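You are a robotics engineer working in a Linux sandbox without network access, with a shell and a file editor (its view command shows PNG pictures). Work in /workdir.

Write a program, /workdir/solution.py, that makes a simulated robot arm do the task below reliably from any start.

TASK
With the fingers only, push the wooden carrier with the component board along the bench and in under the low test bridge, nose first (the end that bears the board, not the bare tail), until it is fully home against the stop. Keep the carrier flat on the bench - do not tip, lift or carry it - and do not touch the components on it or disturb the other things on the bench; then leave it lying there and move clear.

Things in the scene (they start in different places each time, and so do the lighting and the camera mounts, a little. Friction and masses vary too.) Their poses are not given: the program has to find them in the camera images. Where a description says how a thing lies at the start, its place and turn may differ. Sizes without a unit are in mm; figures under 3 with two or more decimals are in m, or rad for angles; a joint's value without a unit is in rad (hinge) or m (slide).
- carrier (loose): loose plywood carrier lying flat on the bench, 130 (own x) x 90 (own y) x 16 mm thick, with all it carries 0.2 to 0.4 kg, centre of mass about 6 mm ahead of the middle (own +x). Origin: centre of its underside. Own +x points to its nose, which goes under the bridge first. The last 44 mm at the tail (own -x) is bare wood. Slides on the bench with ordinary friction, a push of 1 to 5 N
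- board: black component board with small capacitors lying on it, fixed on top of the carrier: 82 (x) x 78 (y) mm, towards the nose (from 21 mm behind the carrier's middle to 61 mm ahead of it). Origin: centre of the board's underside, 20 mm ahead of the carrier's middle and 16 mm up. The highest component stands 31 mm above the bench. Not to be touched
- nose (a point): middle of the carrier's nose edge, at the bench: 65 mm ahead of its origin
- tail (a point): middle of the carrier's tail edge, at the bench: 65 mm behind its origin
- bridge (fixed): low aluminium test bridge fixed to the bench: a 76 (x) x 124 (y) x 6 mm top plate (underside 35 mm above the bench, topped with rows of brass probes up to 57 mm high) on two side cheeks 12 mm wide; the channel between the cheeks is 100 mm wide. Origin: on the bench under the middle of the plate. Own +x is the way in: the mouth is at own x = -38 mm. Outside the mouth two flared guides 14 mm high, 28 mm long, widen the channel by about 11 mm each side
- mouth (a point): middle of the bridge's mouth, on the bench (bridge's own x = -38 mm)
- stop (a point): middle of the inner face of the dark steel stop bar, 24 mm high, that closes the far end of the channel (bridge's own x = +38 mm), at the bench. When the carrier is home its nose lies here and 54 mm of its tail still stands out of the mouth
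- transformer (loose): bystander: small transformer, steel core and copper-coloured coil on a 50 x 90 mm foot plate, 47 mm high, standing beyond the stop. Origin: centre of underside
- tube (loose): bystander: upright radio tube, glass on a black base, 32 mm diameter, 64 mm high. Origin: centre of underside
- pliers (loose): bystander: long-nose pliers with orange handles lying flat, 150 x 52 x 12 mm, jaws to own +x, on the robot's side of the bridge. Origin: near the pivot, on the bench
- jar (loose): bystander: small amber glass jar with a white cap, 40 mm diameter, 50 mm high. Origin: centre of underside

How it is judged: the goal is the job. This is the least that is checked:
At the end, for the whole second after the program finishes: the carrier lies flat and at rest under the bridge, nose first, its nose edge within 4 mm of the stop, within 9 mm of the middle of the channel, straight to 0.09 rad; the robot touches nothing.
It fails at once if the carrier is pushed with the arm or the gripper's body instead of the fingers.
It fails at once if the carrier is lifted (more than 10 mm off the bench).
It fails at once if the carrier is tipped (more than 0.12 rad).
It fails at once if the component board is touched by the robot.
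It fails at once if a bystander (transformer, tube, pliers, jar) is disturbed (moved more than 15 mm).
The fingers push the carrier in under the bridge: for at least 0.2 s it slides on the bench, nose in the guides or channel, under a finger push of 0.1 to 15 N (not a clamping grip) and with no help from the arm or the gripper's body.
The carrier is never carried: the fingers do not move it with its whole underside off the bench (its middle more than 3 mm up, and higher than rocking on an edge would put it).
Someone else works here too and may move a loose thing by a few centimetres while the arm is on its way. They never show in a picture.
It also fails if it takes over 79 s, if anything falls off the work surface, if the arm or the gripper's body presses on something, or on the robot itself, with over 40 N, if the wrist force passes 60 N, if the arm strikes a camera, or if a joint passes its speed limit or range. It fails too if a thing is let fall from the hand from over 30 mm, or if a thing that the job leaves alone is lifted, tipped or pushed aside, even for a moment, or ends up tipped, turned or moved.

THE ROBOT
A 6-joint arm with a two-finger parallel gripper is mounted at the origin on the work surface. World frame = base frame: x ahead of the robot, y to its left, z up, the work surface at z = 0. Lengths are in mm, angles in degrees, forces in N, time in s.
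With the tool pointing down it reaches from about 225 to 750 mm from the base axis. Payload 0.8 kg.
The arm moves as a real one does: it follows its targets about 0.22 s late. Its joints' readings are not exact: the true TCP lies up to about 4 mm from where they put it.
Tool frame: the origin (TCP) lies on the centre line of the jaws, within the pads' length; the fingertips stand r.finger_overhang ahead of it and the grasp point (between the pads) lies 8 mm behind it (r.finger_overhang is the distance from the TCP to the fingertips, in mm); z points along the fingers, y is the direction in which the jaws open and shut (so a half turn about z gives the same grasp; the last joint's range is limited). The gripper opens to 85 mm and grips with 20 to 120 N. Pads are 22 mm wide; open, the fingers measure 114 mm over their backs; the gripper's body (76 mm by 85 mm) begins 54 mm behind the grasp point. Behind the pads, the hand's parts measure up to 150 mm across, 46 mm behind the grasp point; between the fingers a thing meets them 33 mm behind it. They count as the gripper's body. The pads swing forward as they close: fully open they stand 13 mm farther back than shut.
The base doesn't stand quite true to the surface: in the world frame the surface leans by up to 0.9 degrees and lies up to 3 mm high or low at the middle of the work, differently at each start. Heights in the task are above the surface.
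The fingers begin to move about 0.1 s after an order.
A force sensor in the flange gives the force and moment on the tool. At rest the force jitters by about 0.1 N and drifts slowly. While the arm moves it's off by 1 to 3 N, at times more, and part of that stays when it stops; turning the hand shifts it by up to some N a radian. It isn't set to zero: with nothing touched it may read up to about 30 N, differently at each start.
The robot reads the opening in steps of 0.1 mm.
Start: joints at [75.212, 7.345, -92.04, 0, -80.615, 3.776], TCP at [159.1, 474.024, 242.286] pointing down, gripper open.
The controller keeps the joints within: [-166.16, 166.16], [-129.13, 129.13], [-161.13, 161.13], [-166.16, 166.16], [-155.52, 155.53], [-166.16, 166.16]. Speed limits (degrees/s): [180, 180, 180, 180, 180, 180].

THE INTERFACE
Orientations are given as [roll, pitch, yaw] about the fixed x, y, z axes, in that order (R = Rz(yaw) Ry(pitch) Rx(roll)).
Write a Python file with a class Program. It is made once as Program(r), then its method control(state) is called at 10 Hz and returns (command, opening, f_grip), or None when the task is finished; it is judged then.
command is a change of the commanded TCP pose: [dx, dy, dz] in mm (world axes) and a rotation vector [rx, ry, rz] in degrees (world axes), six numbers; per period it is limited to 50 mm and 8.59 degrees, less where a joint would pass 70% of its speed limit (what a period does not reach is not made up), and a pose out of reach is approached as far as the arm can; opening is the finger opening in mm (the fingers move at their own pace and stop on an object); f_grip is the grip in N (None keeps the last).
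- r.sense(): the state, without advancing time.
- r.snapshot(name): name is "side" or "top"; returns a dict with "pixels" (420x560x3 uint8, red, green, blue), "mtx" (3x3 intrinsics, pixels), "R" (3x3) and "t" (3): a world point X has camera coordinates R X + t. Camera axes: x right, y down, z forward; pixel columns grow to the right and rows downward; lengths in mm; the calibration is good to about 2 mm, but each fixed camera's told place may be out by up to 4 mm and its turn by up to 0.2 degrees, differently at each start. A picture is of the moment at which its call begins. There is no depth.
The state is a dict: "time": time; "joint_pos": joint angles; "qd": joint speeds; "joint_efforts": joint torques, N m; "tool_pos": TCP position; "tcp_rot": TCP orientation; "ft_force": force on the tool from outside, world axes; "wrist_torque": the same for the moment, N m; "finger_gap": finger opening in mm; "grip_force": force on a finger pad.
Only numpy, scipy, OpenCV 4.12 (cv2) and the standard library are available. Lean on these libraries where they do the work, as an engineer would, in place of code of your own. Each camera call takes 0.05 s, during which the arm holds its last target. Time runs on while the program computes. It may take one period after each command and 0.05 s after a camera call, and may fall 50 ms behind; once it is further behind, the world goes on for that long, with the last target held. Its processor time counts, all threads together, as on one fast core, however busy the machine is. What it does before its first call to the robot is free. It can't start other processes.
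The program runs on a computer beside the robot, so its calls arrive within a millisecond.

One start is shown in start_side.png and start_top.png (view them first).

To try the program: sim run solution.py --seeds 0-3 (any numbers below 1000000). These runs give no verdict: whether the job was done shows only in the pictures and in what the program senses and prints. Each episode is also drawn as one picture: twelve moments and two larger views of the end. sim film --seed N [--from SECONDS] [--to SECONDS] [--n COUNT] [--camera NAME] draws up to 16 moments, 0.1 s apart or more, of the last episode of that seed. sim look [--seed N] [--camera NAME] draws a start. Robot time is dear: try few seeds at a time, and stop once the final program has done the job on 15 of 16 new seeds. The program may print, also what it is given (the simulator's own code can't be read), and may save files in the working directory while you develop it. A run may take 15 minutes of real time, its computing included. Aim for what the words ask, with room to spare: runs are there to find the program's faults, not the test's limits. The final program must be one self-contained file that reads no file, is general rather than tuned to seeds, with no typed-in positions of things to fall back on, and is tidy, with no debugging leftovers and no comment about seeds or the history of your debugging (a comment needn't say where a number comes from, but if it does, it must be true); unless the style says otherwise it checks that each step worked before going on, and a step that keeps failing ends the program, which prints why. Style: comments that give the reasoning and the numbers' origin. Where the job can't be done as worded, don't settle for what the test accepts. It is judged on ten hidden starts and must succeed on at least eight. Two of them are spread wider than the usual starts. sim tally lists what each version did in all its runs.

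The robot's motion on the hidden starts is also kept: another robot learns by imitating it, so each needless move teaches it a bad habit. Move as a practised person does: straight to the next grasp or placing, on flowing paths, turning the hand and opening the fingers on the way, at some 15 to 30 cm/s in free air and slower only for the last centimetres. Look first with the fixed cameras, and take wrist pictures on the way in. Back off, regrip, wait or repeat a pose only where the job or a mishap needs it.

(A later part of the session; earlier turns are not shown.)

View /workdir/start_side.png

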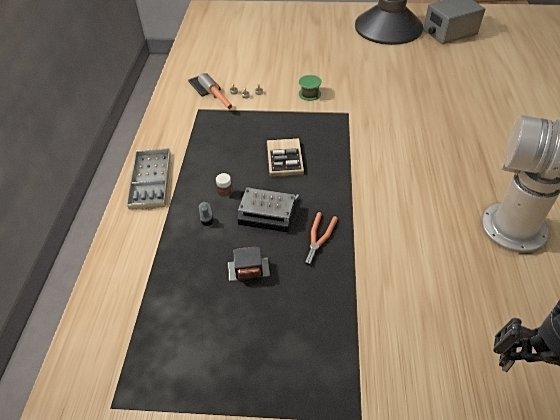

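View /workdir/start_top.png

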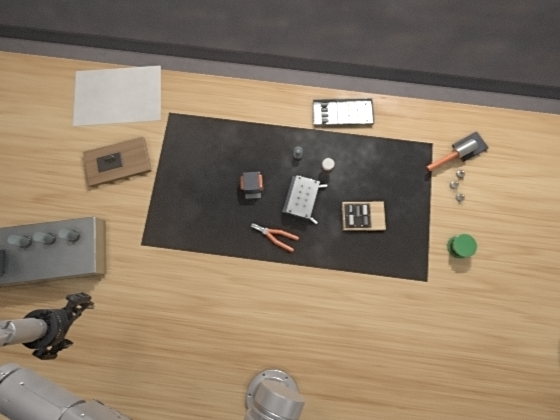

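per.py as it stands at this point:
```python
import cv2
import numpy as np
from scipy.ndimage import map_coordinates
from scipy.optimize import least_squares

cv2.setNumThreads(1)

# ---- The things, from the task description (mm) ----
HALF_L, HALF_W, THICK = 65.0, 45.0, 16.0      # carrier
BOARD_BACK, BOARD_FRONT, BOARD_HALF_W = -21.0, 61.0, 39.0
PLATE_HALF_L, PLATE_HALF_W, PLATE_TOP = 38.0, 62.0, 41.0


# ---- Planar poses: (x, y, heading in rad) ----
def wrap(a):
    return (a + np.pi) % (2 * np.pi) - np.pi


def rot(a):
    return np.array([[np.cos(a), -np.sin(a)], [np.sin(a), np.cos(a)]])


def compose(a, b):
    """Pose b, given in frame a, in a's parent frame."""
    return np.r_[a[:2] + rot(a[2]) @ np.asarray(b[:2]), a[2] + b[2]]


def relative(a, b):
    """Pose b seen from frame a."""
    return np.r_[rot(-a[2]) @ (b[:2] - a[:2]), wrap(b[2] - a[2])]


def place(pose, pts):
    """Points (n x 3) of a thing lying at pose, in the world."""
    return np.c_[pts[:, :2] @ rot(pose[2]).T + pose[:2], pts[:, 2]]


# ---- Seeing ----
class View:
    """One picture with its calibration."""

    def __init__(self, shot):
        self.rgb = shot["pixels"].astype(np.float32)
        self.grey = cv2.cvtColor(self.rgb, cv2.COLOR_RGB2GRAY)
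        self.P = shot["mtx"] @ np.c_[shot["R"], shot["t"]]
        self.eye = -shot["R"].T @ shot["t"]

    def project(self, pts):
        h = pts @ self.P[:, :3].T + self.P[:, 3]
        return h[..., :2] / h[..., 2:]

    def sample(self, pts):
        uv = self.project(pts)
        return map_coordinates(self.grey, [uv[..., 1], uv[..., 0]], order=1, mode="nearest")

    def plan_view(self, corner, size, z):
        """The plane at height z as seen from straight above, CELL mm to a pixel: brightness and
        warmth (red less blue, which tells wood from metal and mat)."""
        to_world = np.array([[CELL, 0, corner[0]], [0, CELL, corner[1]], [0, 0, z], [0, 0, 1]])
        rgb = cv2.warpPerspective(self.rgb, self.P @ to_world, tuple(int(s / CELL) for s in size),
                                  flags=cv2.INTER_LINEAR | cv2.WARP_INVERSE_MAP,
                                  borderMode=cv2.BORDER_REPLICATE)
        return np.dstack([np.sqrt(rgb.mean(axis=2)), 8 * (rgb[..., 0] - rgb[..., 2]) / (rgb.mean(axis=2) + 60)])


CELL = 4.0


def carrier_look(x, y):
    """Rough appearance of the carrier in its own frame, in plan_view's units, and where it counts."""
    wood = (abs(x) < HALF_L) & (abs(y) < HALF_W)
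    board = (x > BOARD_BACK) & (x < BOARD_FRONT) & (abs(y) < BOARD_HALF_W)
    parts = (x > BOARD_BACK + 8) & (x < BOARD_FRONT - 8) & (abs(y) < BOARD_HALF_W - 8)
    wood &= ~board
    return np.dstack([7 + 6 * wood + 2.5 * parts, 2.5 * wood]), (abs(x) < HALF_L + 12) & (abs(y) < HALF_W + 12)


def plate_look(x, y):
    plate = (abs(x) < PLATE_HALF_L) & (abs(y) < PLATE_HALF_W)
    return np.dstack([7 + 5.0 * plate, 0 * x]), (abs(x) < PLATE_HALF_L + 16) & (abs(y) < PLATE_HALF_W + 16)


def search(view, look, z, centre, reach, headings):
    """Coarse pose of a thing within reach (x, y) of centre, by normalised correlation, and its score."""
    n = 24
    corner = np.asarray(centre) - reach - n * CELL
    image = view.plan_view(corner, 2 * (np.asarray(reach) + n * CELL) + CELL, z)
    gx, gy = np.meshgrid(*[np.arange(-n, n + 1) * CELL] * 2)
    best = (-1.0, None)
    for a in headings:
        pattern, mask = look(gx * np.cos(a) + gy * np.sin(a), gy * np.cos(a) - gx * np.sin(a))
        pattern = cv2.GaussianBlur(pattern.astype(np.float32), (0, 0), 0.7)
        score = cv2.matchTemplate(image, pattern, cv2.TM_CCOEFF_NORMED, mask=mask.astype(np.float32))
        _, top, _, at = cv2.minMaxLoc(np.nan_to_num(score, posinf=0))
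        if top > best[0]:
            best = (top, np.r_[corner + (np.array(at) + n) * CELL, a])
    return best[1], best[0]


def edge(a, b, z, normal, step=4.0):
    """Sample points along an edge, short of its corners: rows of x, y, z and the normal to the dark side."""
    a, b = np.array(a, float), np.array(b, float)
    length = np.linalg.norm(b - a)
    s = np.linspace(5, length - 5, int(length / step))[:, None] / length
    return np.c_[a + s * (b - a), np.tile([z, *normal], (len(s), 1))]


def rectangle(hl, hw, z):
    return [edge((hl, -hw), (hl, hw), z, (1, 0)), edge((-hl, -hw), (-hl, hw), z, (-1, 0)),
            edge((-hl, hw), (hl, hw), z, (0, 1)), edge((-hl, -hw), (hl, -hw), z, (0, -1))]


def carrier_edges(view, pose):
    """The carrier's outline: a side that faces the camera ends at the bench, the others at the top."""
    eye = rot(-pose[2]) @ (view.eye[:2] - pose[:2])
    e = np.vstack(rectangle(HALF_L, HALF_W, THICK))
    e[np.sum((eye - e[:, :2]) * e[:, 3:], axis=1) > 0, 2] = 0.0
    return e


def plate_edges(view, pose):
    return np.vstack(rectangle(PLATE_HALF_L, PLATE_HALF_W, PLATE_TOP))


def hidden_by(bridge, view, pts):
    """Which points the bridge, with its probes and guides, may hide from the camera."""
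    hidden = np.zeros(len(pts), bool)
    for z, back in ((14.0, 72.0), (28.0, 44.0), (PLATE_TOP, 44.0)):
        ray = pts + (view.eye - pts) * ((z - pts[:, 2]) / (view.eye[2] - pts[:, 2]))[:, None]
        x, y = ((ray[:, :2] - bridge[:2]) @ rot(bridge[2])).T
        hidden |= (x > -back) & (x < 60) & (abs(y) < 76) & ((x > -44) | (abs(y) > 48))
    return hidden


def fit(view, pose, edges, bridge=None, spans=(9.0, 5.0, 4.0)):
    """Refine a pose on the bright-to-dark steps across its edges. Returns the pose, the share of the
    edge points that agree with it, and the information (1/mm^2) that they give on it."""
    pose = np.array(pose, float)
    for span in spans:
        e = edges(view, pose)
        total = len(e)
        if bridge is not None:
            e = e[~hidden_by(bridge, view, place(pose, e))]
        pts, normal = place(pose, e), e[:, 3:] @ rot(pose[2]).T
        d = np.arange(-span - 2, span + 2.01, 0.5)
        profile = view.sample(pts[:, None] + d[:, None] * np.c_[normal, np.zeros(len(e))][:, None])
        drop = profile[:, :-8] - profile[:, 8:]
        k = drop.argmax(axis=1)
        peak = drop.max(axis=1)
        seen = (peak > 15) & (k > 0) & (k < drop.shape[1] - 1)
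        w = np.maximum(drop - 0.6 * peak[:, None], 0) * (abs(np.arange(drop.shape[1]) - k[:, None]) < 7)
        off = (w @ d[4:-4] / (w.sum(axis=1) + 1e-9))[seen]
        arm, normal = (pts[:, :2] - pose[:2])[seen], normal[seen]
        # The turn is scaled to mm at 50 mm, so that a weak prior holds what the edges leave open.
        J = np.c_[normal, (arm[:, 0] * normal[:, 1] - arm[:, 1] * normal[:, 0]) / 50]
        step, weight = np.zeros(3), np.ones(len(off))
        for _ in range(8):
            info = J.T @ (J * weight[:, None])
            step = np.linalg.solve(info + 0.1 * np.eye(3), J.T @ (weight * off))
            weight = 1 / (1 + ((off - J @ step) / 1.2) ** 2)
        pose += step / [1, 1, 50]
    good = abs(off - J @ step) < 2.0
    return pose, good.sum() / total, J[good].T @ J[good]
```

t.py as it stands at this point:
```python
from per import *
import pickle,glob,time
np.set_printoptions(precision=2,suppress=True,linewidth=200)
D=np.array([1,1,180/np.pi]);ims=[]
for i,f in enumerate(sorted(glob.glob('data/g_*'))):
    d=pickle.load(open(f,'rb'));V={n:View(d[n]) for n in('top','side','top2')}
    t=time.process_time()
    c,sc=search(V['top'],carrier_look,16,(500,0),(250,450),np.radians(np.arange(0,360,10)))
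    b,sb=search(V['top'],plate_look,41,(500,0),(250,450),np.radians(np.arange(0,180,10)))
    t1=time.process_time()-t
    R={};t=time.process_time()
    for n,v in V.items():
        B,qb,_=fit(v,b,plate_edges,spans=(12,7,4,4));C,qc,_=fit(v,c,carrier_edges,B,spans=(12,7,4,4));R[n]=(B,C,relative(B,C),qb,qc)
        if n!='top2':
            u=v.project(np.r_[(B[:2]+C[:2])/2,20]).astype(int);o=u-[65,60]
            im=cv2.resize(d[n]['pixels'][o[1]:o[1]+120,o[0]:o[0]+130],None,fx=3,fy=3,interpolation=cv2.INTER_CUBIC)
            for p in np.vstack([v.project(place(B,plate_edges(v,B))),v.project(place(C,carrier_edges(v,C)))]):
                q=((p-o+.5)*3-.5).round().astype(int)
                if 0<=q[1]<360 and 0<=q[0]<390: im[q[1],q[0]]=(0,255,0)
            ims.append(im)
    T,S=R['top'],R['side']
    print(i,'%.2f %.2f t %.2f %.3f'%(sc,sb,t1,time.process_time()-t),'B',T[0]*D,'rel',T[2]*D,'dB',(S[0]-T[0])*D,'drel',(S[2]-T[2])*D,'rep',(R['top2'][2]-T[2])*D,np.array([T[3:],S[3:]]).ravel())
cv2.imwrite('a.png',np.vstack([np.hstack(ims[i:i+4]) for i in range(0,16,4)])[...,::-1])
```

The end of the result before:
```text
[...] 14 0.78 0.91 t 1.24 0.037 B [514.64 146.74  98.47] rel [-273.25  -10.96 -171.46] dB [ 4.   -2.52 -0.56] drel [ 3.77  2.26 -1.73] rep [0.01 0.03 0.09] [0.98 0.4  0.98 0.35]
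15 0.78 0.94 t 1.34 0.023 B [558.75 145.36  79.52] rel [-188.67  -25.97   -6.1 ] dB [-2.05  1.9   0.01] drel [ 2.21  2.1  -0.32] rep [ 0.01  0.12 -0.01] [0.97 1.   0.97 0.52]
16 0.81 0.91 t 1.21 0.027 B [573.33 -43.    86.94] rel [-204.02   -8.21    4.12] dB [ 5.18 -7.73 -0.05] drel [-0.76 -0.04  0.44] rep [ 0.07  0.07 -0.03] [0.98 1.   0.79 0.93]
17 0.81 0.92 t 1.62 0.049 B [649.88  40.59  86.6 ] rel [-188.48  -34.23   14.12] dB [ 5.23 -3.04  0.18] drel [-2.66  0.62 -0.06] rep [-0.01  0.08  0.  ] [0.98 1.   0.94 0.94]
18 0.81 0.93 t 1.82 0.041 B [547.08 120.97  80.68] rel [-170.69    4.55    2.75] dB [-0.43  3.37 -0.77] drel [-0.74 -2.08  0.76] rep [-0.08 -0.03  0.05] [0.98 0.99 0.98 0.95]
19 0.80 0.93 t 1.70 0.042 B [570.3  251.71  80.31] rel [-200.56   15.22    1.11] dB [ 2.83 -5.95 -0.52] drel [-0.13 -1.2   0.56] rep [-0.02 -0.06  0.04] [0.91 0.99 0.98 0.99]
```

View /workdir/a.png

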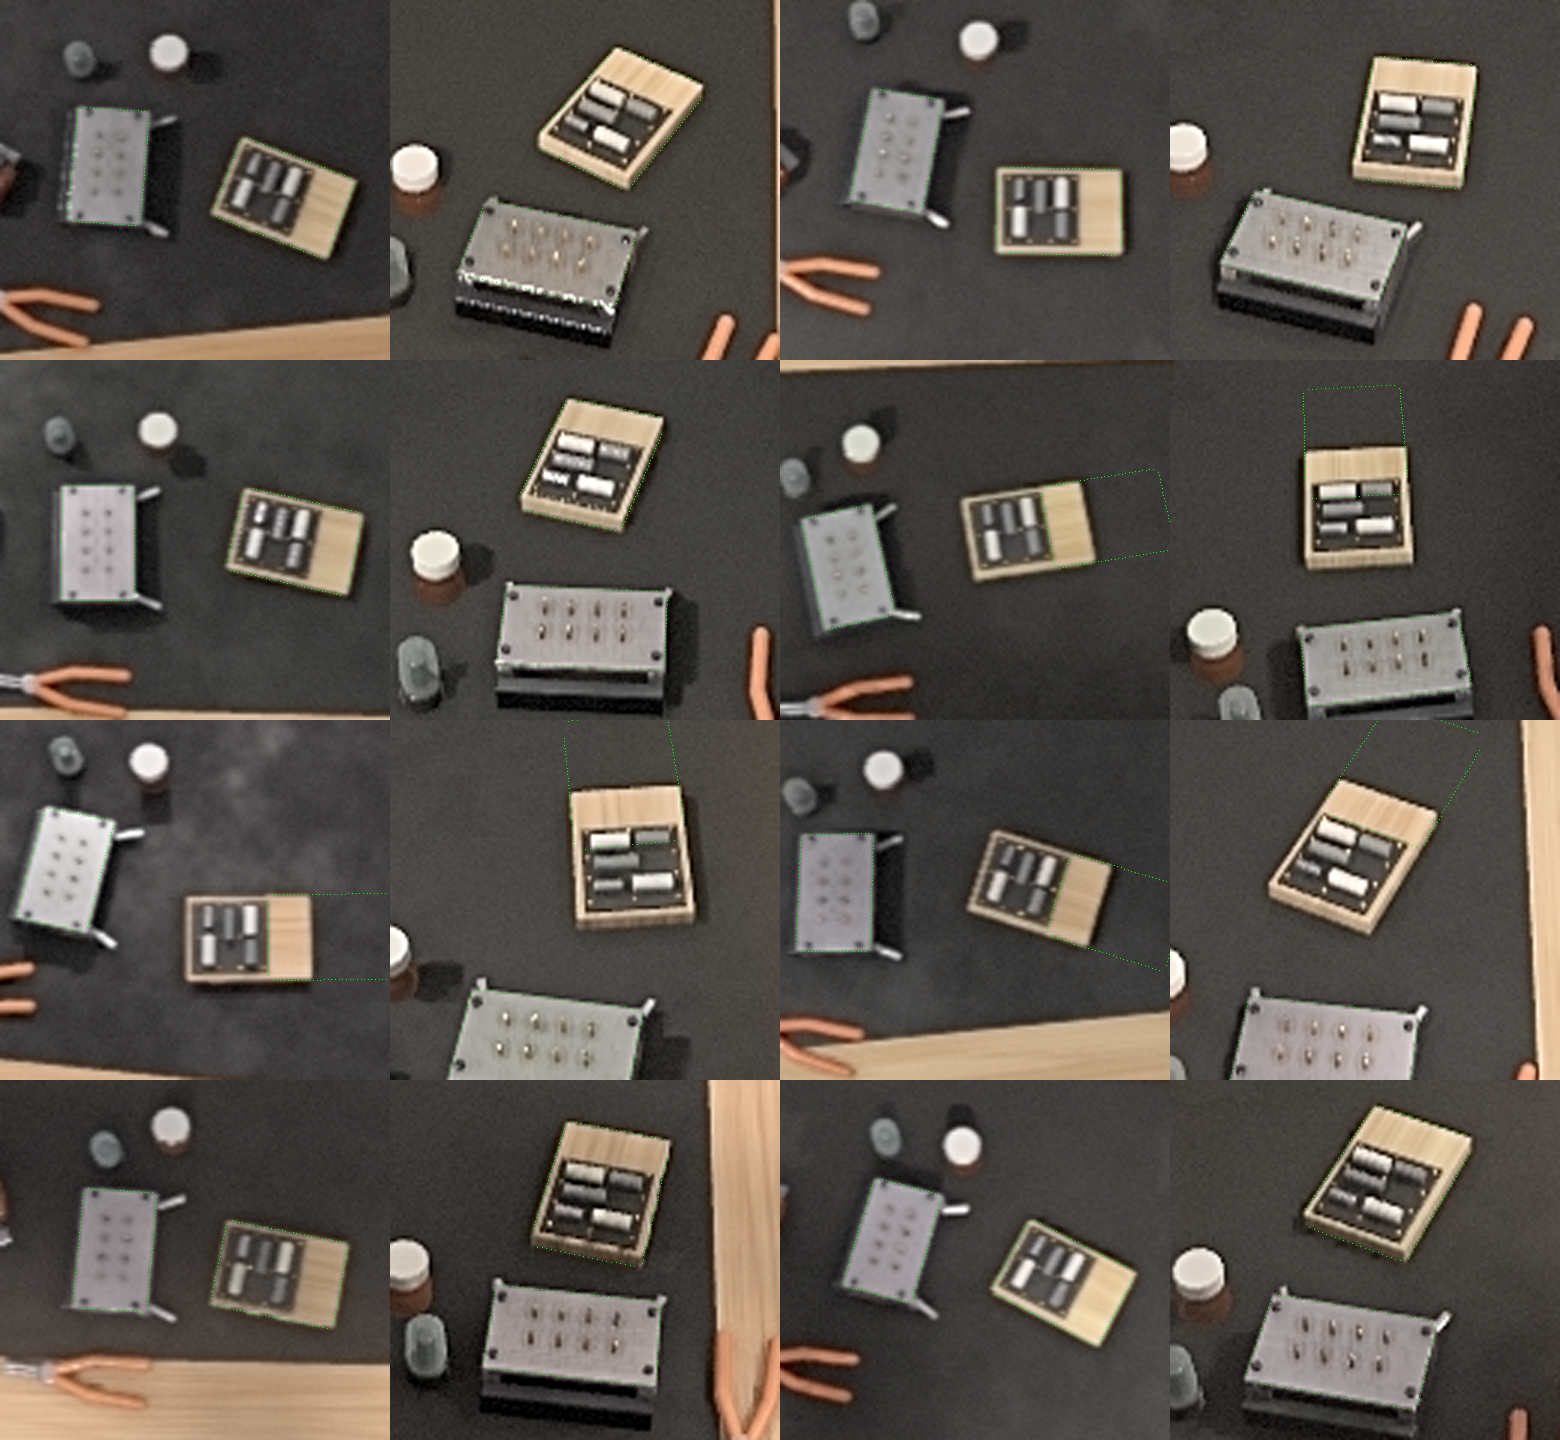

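```bash
cd /workdir; python3 - <<'E'
s=open('per.py').read()
a=s.index('    def plan_view');b=s.index('def edge(')
s=s[:a]+'''    def plan_view(self, corner, size, z):
        """The plane at height z as seen from straight above, CELL mm to a pixel: brightness (its
        root, to tame glare) and warmth (red less blue, which tells wood from metal and mat)."""
        to_world = np.array([[CELL, 0, corner[0]], [0, CELL, corner[1]], [0, 0, z], [0, 0, 1]])
        rgb = cv2.warpPerspective(self.rgb, self.P @ to_world, tuple(int(s / CELL) for s in size),
                                  flags=cv2.INTER_LINEAR | cv2.WARP_INVERSE_MAP,
                                  borderMode=cv2.BORDER_REPLICATE)
        mean = rgb.mean(axis=2)
        return np.sqrt(mean), 12 * (rgb[..., 0] - rgb[..., 2]) / (mean + 60)


CELL = 5.0


def inside(x, y, half_l, half_w):
    return (abs(x) < half_l) & (abs(y) < half_w)


class Carrier:
    """How the carrier looks: pale warm wood round a dark board with grey parts, on a dark mat."""
    height, warmth = THICK, 1.0

    @staticmethod
    def pattern(x, y):
        wood = inside(x, y, HALF_L, HALF_W) & ~inside(x - 20, y, 41, 39)
        return wood + 0.3 * inside(x - 20, y, 33, 31), inside(x, y, HALF_L + 14, HALF_W + 14)

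    @staticmethod
    def edges(view, pose):
        """Its outline: a side that faces the camera ends at the bench, the others at the top."""
        eye = rot(-pose[2]) @ (view.eye[:2] - pose[:2])
        e = rectangle(HALF_L, HALF_W, THICK)
        e[np.sum((eye - e[:, :2]) * e[:, 3:], axis=1) > 0, 2] = 0.0
        return e


class Plate:
    """How the bridge looks: its top plate is a pale, colourless rectangle."""
    height, warmth = PLATE_TOP, -1.0

    @staticmethod
    def pattern(x, y):
        return inside(x, y, PLATE_HALF_L, PLATE_HALF_W), inside(x, y, PLATE_HALF_L + 16, PLATE_HALF_W + 16)

    @staticmethod
    def edges(view, pose):
        return rectangle(PLATE_HALF_L, PLATE_HALF_W, PLATE_TOP)


def search(view, thing, centre, reach, headings, bridge=None):
    """Find a thing within reach (x, y) of centre. Correlation with its pattern proposes a few
    places and the edge fit vets them. Returns the best pose and the share of its outline seen."""
    n = 20
    corner = np.asarray(centre) - reach - n * CELL
    bright, warm = view.plan_view(corner, 2 * (np.asarray(reach) + n * CELL) + CELL, thing.height)
    image = bright + thing.warmth * warm
    spread = np.sqrt(cv2.blur(image ** 2, (n + 9, n + 9)) - cv2.blur(image, (n + 9, n + 9)) ** 2 + 0.5)[n:-n, n:-n]
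    gx, gy = np.meshgrid(*[np.arange(-n, n + 1) * CELL] * 2)
    scores = []
    for a in headings:
        pattern, mask = thing.pattern(gx * np.cos(a) + gy * np.sin(a), gy * np.cos(a) - gx * np.sin(a))
        kernel = ((pattern - pattern[mask].mean()) * mask).astype(np.float32)
        kernel /= np.linalg.norm(kernel) * np.sqrt(mask.sum())
        scores.append(cv2.matchTemplate(image, kernel, cv2.TM_CCORR) / spread)
    score, turn = np.max(scores, axis=0), np.argmax(scores, axis=0)
    found = []
    for _ in range(4):
        _, top, _, at = cv2.minMaxLoc(score)
        cv2.circle(score, at, 6, -1.0, -1)
        guess = np.r_[corner + (np.array(at) + n) * CELL, headings[turn[at[::-1]]]]
        pose, share, _ = fit(view, thing, guess, bridge, spans=(12, 7, 4, 4))
        found.append((top + share, share, pose))
    _, share, pose = max(found, key=lambda f: f[0])
    if DBG: print([(round(f[0]-f[1],2),round(f[1],2)) for f in found])
    return pose, share

DBG=0
'''+s[b:]
a=s.index('def rectangle');b=s.index('def hidden_by')
s=s[:a]+'''def rectangle(hl, hw, z):
    return np.vstack([edge((hl, -hw), (hl, hw), z, (1, 0)), edge((-hl, -hw), (-hl, hw), z, (-1, 0)),
                      edge((-hl, hw), (hl, hw), z, (0, 1)), edge((-hl, -hw), (hl, -hw), z, (0, -1))])


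'''+s[b:]
s=s.replace('def fit(view, pose, edges,','def fit(view, thing, pose,').replace('e = edges(view','e = thing.edges(view')
open('per.py','w').write(s)
E
cat > t.py <<'E'
from per import *
import per; per.DBG=1
import pickle,glob,time
np.set_printoptions(precision=2,suppress=True,linewidth=200,legacy='1.25')
D=np.array([1,1,180/np.pi]);ims=[]
for i,f in enumerate(sorted(glob.glob('data/g_*'))):
    d=pickle.load(open(f,'rb'));V={n:View(d[n]) for n in('top','side','top2')}
    t=time.process_time()
    c,sc=search(V['top'],Carrier,(500,0),(250,450),np.radians(np.arange(0,360,10)))
    b,sb=search(V['top'],Plate,(500,0),(250,450),np.radians(np.arange(0,180,10)))
    t1=time.process_time()-t
    per.DBG=0;c2,s2=search(V['side'],Carrier,c[:2]+20,(70,70),c[2]+np.radians(np.arange(-33,31,10)));per.DBG=1
    print(i,'%.2f %.2f t %.2f'%(sc,sb,t1),b*D,relative(b,c)*D,relative(c,c2)*D,s2)
E
python3 t.py
cat > exp1.py <<'E'
import sys; 
exec(open('/workdir/per.py').read())
import pickle,time
np.set_printoptions(precision=1,suppress=True,linewidth=200)
D=np.array([1,1,180/np.pi])
class Program:
    def __init__(s,r):
        s.r=r; s.g=s.job(); s.log=[]
    def control(s,st):
        s.st=st
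        s.log.append(dict(st=st,cmd=getattr(s,'cmd',None)))
        c=next(s.g,None)
        if c is None: pickle.dump(s.log,open('data/e_%d.pkl'%time.time_ns(),'wb'))
        return c
    def go(s,p,gap=64):
        d=p-s.cmd; s.cmd=np.array(p)
        return [d[0],d[1],d[2],0,0,np.degrees(d[3])],gap,None
    def snap(s,n):
        st=s.r.sense();sh=s.r.snapshot(n);s.log[-1].setdefault('pics',[]).append((n,sh,st));return View(sh)
    def job(s):
        v=s.snap('top');s.snap('side')
        c,_=search(v,Carrier,(500,0),(250,450),np.radians(np.arange(0,360,10)))
        b,_=search(v,Plate,(500,0),(250,450),np.radians(np.arange(0,180,10)))
        s.cmd=np.r_[s.st['tool_pos'],np.radians(s.st['tcp_rot'][2])]
        h=compose(c,[-96,0,0]);p0=s.cmd.copy();p3=np.r_[h[:2],22,h[2]]
        p1=p0+.4*(p3-p0);p1[2]=200;p2=p3+[0,0,150,0]
        for i,t in enumerate(np.linspace(0,1,45)):
            t=t*t*(3-2*t)
            if i%3==0: s.snap('top');s.snap('side')
            yield s.go((1-t)**3*p0+3*(1-t)**2*t*p1+3*(1-t)*t*t*p2+t**3*p3)
        for i in range(5): yield s.go(s.cmd)
        v=s.snap('side');s.snap('top')
        c2,q=search(v,Carrier,c[:2],(70,70),c[2]+np.radians(np.arange(-30,31,10)));print('rel',relative(b,c)*D,'moved',relative(c,c2)*D,q)
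        f0=s.st['ft_force']
        while (s.st['ft_force']-f0)[2]<4 and s.cmd[2]>-12:
            yield s.go(s.cmd-[0,0,1,0])
        print('touch',s.st['tool_pos'],s.cmd[2],s.st['ft_force']-f0)
        z=s.st['tool_pos'][2]
        for i in range(4):
            yield s.go(np.r_[s.cmd[:2],z+6,s.cmd[3]]);print(s.st['tool_pos'][2].round(1),s.st['ft_force']-f0)
        for i in range(7): yield s.go(s.cmd+np.r_[rot(s.cmd[3])@[4,0],0,0])
        c=c2; sg=np.sign(relative(b,c)[1])
        # steer away from the axis, so that there is room
        sg=-1
        for u,w,n in ((-0.35,0.0125,6),(0,0.010,4),(0.4,0.0,4)):
          for i in range(n):
            v=s.snap('side');H=np.r_[s.st['tool_pos'][:2],np.radians(s.st['tcp_rot'][2])]
            c,q,_=fit(v,Carrier,c,b,spans=(12,7,4));print(u,w,relative(H,c)*D,round(q,2),relative(b,c)*D,s.st['ft_force']-f0)
            s.snap('top')
            if relative(b,c)[0]>-140: break
            Hc=s.cmd[[0,1,3]];Hc=compose(compose(compose(Hc,[82,0,0]),[4,4*u*sg,4*w*sg]),[-82,0,0])
            yield s.go(np.r_[Hc[:2],s.cmd[2],Hc[2]])
E
sim run exp1.py --seeds 2-4
```

```text
[(0.76, 0.99), (0.68, 0.4), (0.54, 0.21), (0.51, 0.1)]
[(0.78, 0.94), (0.54, 0.44), (0.49, 0.55), (0.49, 0.51)]
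0 0.99 0.94 t 0.09 [567.53  91.35  80.48] [-187.46   14.67  -17.89] [ 6.69  2.22 -0.26] 0.7407407407407407
[(0.7, 0.4), (0.67, 1.0), (0.54, 0.2), (0.52, 0.11)]
[(0.83, 0.97), (0.53, 0.55), (0.52, 0.46), (0.51, 0.48)]
1 1.00 0.97 t 0.09 [631.09  86.32  79.03] [-177.92   29.39    8.61] [-0.55  6.81  0.38] 1.0
[(0.76, 1.0), (0.68, 0.38), (0.57, 0.26), (0.53, 0.24)]
[(0.86, 0.98), (0.53, 0.57), (0.53, 0.42), (0.5, 0.39)]
2 1.00 0.98 t 0.08 [552.9   98.51  91.77] [-210.2    -6.81  -13.67] [ 1.05  1.66 -0.63] 0.7592592592592593
[(0.73, 1.0), (0.67, 0.38), (0.54, 0.22), (0.53, 0.15)]
[(0.89, 1.0), (0.53, 0.39), (0.51, 0.39), (0.5, 0.51)]
3 1.00 1.00 t 0.07 [590.04  95.25 100.38] [-199.59   -4.99   -3.94] [-6.32 -1.45  0.17] 1.0
[(0.73, 1.0), (0.68, 0.39), (0.54, 0.18), (0.52, 0.25)]
[(0.9, 0.86), (0.55, 0.5), (0.55, 0.53), (0.51, 0.39)]
4 1.00 0.86 t 0.06 [580.21 233.98  84.04] [-201.68   26.6    12.98] [-0.77 -1.91 -0.3 ] 1.0
[(0.72, 1.0), (0.69, 0.4), (0.53, 0.22), (0.51, 0.41)]
[(0.8, 0.96), (0.52, 0.43), (0.51, 0.34), (0.51, 0.49)]
5 1.00 0.96 t 0.06 [533.92 215.87  84.52] [-211.89   -9.37  -18.13] [ 0.91 -1.01  0.2 ] 0.9814814814814815
[(0.74, 1.0), (0.67, 0.4), (0.53, 0.1), (0.5, 0.42)]
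[(0.84, 0.96), (0.57, 0.47), (0.5, 0.58), (0.48, 0.39)]
6 1.00 0.96 t 0.05 [489.18 138.53  87.64] [-170.98   10.32   -7.51] [-1.14 -0.8   0.11] 0.9722222222222222
[(0.74, 1.0), (0.67, 0.43), (0.54, 0.19), (0.53, 0.29)]
[(0.9, 0.97), (0.55, 0.52), (0.51, 0.31), (0.5, 0.31)]
7 1.00 0.97 t 0.06 [605.06 185.32  80.2 ] [-187.54   -8.9   -13.1 ] [ 2.45 -1.66  0.48] 1.0
[(0.7, 1.0), (0.69, 0.41), (0.55, 0.21), (0.51, 0.1)]
[(0.84, 0.97), (0.54, 0.52), (0.54, 0.45), (0.53, 0.39)]
8 1.00 0.97 t 0.05 [548.89 120.91  96.43] [-175.95   -8.01   -5.  ] [-4.08  3.43 -0.04] 0.8888888888888888
[(0.7, 1.0), (0.69, 0.4), (0.55, 0.21), (0.52, 0.31)]
[(0.88, 0.99), (0.56, 0.38), (0.54, 0.45), (0.52, 0.57)]
9 1.00 0.99 t 0.06 [556.38  54.71  81.62] [-191.03  -25.62   13.8 ] [6.79 0.83 0.18] 0.9907407407407407
[(0.71, 1.0), (0.68, 0.39), (0.52, 0.13), (0.51, 0.15)]
[(0.8, 1.0), (0.54, 0.35), (0.52, 0.6), (0.51, 0.39)]
10 1.00 1.00 t 0.06 [657.66  57.25  96.26] [-182.35   27.86   16.59] [9.99 1.09 0.82] 0.7407407407407407
[(0.71, 1.0), (0.65, 0.39), (0.54, 0.19), (0.52, 0.32)]
[(0.87, 0.98), (0.54, 0.31), (0.53, 0.31), (0.52, 0.31)]
11 1.00 0.98 t 0.06 [653.06   7.09  79.56] [-208.09   29.88  -15.29] [ 1.91 -6.85  0.07] 0.9722222222222222
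[(0.72, 0.98), (0.66, 0.41), (0.54, 0.22), (0.52, 0.07)]
[(0.86, 0.8), (0.56, 0.33), (0.55, 0.38), (0.55, 0.32)]
12 0.98 0.80 t 0.06 [605.18 232.59  82.27] [-199.16  -21.67  -15.31] [-1.53 -0.71  0.33] 0.7037037037037037
[(0.6, 0.99), (0.52, 0.2), (0.52, 0.53), (0.51, 0.24)]
[(0.82, 0.98), (0.55, 0.46), (0.5, 0.33), (0.49, 0.54)]
13 0.99 0.98 t 0.05 [492.87 153.35  84.25] [-211.69   29.91  -19.4 ] [-5.36  3.8  -0.19] 0.8888888888888888
[(0.74, 1.0), (0.69, 0.4), (0.51, 0.11), (0.5, 0.16)]
[(0.91, 0.98), (0.54, 0.49), (0.52, 0.57), (0.49, 0.31)]
14 1.00 0.98 t 0.06 [514.64 146.74  98.47] [-186.22    2.27    8.66] [-5.77 -0.86 -0.4 ] 0.9907407407407407
[(0.74, 1.0), (0.67, 0.38), (0.53, 0.19), (0.52, 0.26)]
[(0.93, 0.97), (0.51, 0.5), (0.51, 0.5), (0.47, 0.53)]
15 1.00 0.97 t 0.08 [558.75 145.36  79.52] [-188.67  -25.97   -6.1 ] [ 3.16  4.91 -0.44] 0.5185185185185185
[(0.68, 0.39), (0.67, 1.0), (0.55, 0.15), (0.5, 0.14)]
[(0.79, 0.98), (0.48, 0.47), (0.48, 0.4), (0.48, 0.36)]
16 1.00 0.98 t 0.08 [573.33 -43.    86.94] [-204.02   -8.2     4.12] [-8.58 -4.83  0.39] 0.9259259259259259
[(0.76, 1.0), (0.68, 0.39), (0.56, 0.21), (0.54, 0.14)]
[(0.85, 0.98), (0.52, 0.47), (0.51, 0.49), (0.5, 0.52)]
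17 1.00 0.98 t 0.08 [649.88  40.59  86.61] [-188.48  -34.23   14.12] [-6.43 -3.94  0.12] 0.9444444444444444
[(0.75, 0.99), (0.67, 0.41), (0.55, 0.29), (0.55, 0.21)]
[(0.85, 0.98), (0.54, 0.54), (0.52, 0.35), (0.48, 0.48)]
18 0.99 0.98 t 0.08 [547.08 120.97  80.68] [-170.69    4.55    2.75] [ 2.63  1.06 -0.01] 0.9537037037037037
[(0.79, 0.99), (0.68, 0.43), (0.55, 0.17), (0.54, 0.1)]
[(0.88, 0.91), (0.55, 0.47), (0.52, 0.46), (0.51, 0.6)]
19 0.99 0.91 t 0.08 [570.3  251.71  80.31] [-200.56   15.22    1.11] [-5.45 -3.08  0.04] 0.9907407407407407
seed 2: ran (13.1 s)
  peaks (forces smoothed over 0.04 s; joint_speed as a share of its limit): {'wrist_N': 10.87, 'joint_speed': 0.26}
  printed:
    rel [-187.5   14.7  -17.9] moved [ 6.7  2.2 -0.3] 0.75
    touch [ 478.  -176.3    4.4] 2.0 [-1.8  1.3 11.2]
    4.4 [-2.   1.3 11. ]
    5.0 [ 0.7  0.4 -0.2]
    6.8 [-0.   0.5 -0.1]
    8.4 [ 0.1  0.7 -0.1]
    -0.35 0.0125 [84.6  2.1 -0.5] 0.73 [-179.3   14.1  -18.3] [-0.9 -1.6  0.8]
    -0.35 0.0125 [84.6  2.  -0.4] 0.77 [-173.2   11.8  -18.4] [-1.3 -1.4  2.2]
    -0.35 0.0125 [84.8  2.1 -0.3] 0.91 [-168.3   11.1  -20.3] [-0.2 -1.8  1.4]
    -0.35 0.0125 [84.6  2.1  0.2] 0.92 [-163.9   11.2  -22.4] [-0.5 -1.4  1.2]
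    -0.35 0.0125 [84.7  2.6 -0.2] 0.94 [-159.4   11.3  -25.7] [-0.4 -1.5  1.3]
    -0.35 0.0125 [84.6  3.1 -0.5] 0.91 [-154.9   11.1  -28.9] [-0.5 -1.7  1.8]
    0 0.01 [84.7  3.3 -0.5] 0.94 [-150.5   10.4  -31.7] [-0.5 -1.8  1.2]
    0 0.01 [85.1  3.7 -0.5] 0.92 [-145.7    9.5  -34.6] [-0.8 -1.2  1.8]
    0 0.01 [84.8  4.1 -0.4] 0.9 [-142.1    7.9  -36.9] [-1.4 -1.6  2.1]
    0 0.01 [85.   4.3 -0.5] 0.88 [-138.5    5.4  -39.4] [-1.7 -1.3  1.7]
    0.4 0.0 [87.   4.2 -1.8] 0.86 [-137.     4.   -40.7] [-1.7 -1.3  1.7]
seed 3: ran (13.9 s)
  peaks (forces smoothed over 0.04 s; joint_speed as a share of its limit): {'wrist_N': 7.92, 'joint_speed': 0.26}
  printed:
    rel [-210.2   -6.8  -13.7] moved [ 1.1  1.9 -0.7] 0.7407407407407407
    touch [ 546.6 -205.     4.7] 2.0 [-1.6  0.6  4.2]
    4.6 [-2.5  1.1  7.3]
    5.3 [ 0.  -0.2 -1.1]
    7.3 [ 0.6 -0.5 -1.2]
    9.0 [ 0.2 -0.1 -1.2]
    -0.35 0.0125 [77.2  2.  -0.7] 0.73 [-208.7   -5.2  -14.3] [-0.2 -0.5 -0.8]
    -0.35 0.0125 [74.7  1.6 -0.8] 0.76 [-205.2   -6.4  -14.6] [-0.1 -1.8 -0.8]
    -0.35 0.0125 [74.7  2.  -0.7] 0.72 [-200.3   -5.9  -16.5] [ 0.  -1.7 -1.2]
    -0.35 0.0125 [74.6  2.2 -0.6] 0.7 [-195.6   -5.1  -19.1] [ 0.1 -1.  -2. ]
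    -0.35 0.0125 [74.7  2.2 -0.6] 0.71 [-191.1   -4.8  -21.9] [ 0.2 -1.5 -1.8]
    -0.35 0.0125 [74.6  2.  -0.6] 0.69 [-186.7   -4.8  -24.8] [ 0.  -1.3 -1.5]
    0 0.01 [74.6  1.9 -0.6] 0.71 [-182.3   -5.1  -27.6] [ 0.8 -1.8 -1.8]
    0 0.01 [74.5  1.8 -0.7] 0.7 [-177.9   -5.4  -30.5] [ 0.3 -1.1 -1.6]
    0 0.01 [74.6  1.7 -0.8] 0.71 [-174.    -7.   -33.1] [-0.2 -1.6 -1.9]
    0 0.01 [74.5  1.6 -0.8] 0.72 [-170.6   -8.9  -35.5] [-0.3 -1.9 -1.2]
    0.4 0.0 [74.4  1.4 -0.8] 0.77 [-167.3  -11.1  -37.7] [-0.6 -1.8 -1.3]
    0.4 0.0 [74.5  1.2 -0.7] 0.79 [-163.9  -13.5  -39.9] [-0.4 -1.7 -1. ]
    0.4 0.0 [74.5  1.2 -0.9] 0.73 [-161.4  -16.6  -40.7] [-1.1 -1.6 -1. ]
    0.4 0.0 [74.3  1.2 -0.8] 0.76 [-159.5  -20.5  -40.8] [-1.4 -1.9  0.9]
seed 4: ran (13.2 s)
  peaks (forces smoothed over 0.04 s; joint_speed as a share of its limit): {'wrist_N': 8.99, 'joint_speed': 0.21}
  printed:
    rel [-187.5   -8.9  -13.1] moved [ 2.5 -1.7  0.5] 0.9907407407407407
    touch [544.7 -89.1  10.8] 8.0 [-1.3  1.   7.7]
    10.8 [-1.2  1.1  8.3]
    11.4 [ 0.4  0.8 -0.6]
    13.4 [-0.1  0.6 -1.1]
    15.1 [-0.4  0.4 -1.2]
    -0.35 0.0125 [78.7 -1.6  0.4] 1.0 [-185.4  -11.1  -12.6] [-0.5  0.3 -0.4]
    -0.35 0.0125 [75.3 -2.   0.1] 0.98 [-182.6  -12.1  -13.1] [-0.6 -0.8 -0.4]
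    -0.35 0.0125 [66.2 -2.1  0.1] 0.78 [-186.7  -10.   -15.1] [ 0.1 -1.3  0.2]
    -0.35 0.0125 [66.5 -2.   0.1] 0.78 [-182.    -8.9  -17.8] [ 0.5 -1.7  0.1]
    -0.35 0.0125 [66.9 -2.1  0. ] 0.79 [-177.2   -8.1  -20.7] [-0.5 -1.1 -0.4]
    -0.35 0.0125 [67.2 -2.1  0.1] 0.8 [-172.5   -7.6  -23.4] [-0.   0.4 -0.2]
    0 0.01 [67.6 -2.2  0.2] 0.79 [-167.7   -7.4  -26.3] [-0.7 -0.  -0.6]
    0 0.01 [68.  -2.3  0.2] 0.79 [-163.    -7.5  -29. ] [-0.6 -0.2 -1.1]
    0 0.01 [68.4 -2.4  0.1] 0.79 [-158.8   -8.8  -31.6] [-0.5 -0.4 -0.9]
    0 0.01 [68.7 -2.4  0.2] 0.77 [-154.9  -10.5  -33.9] [-0.6  0.6 -1.3]
    0.4 0.0 [69.3 -2.4  0.1] 0.78 [-151.   -12.3  -36.3] [-0.8  0.3 -1.4]
    0.4 0.0 [75.2 -2.5  0.4] 0.81 [-142.8  -18.3  -38.2] [-1.2  1.2 -1.7]
    0.4 0.0 [75.5 -2.5  0.2] 0.79 [-140.1  -21.9  -39. ] [-1.6  0.8 -1.1]
    0.4 0.0 [75.5 -2.5  0.2] 0.76 [-138.2  -25.6  -39.2] [-1.4  1.  -0.1]
seed 2 drawn, picture: /workdir/pics/film_23_2.png
seed 3 drawn, picture: /workdir/pics/film_23_3.png
seed 4 drawn, picture: /workdir/pics/film_23_4.png
3 run
```

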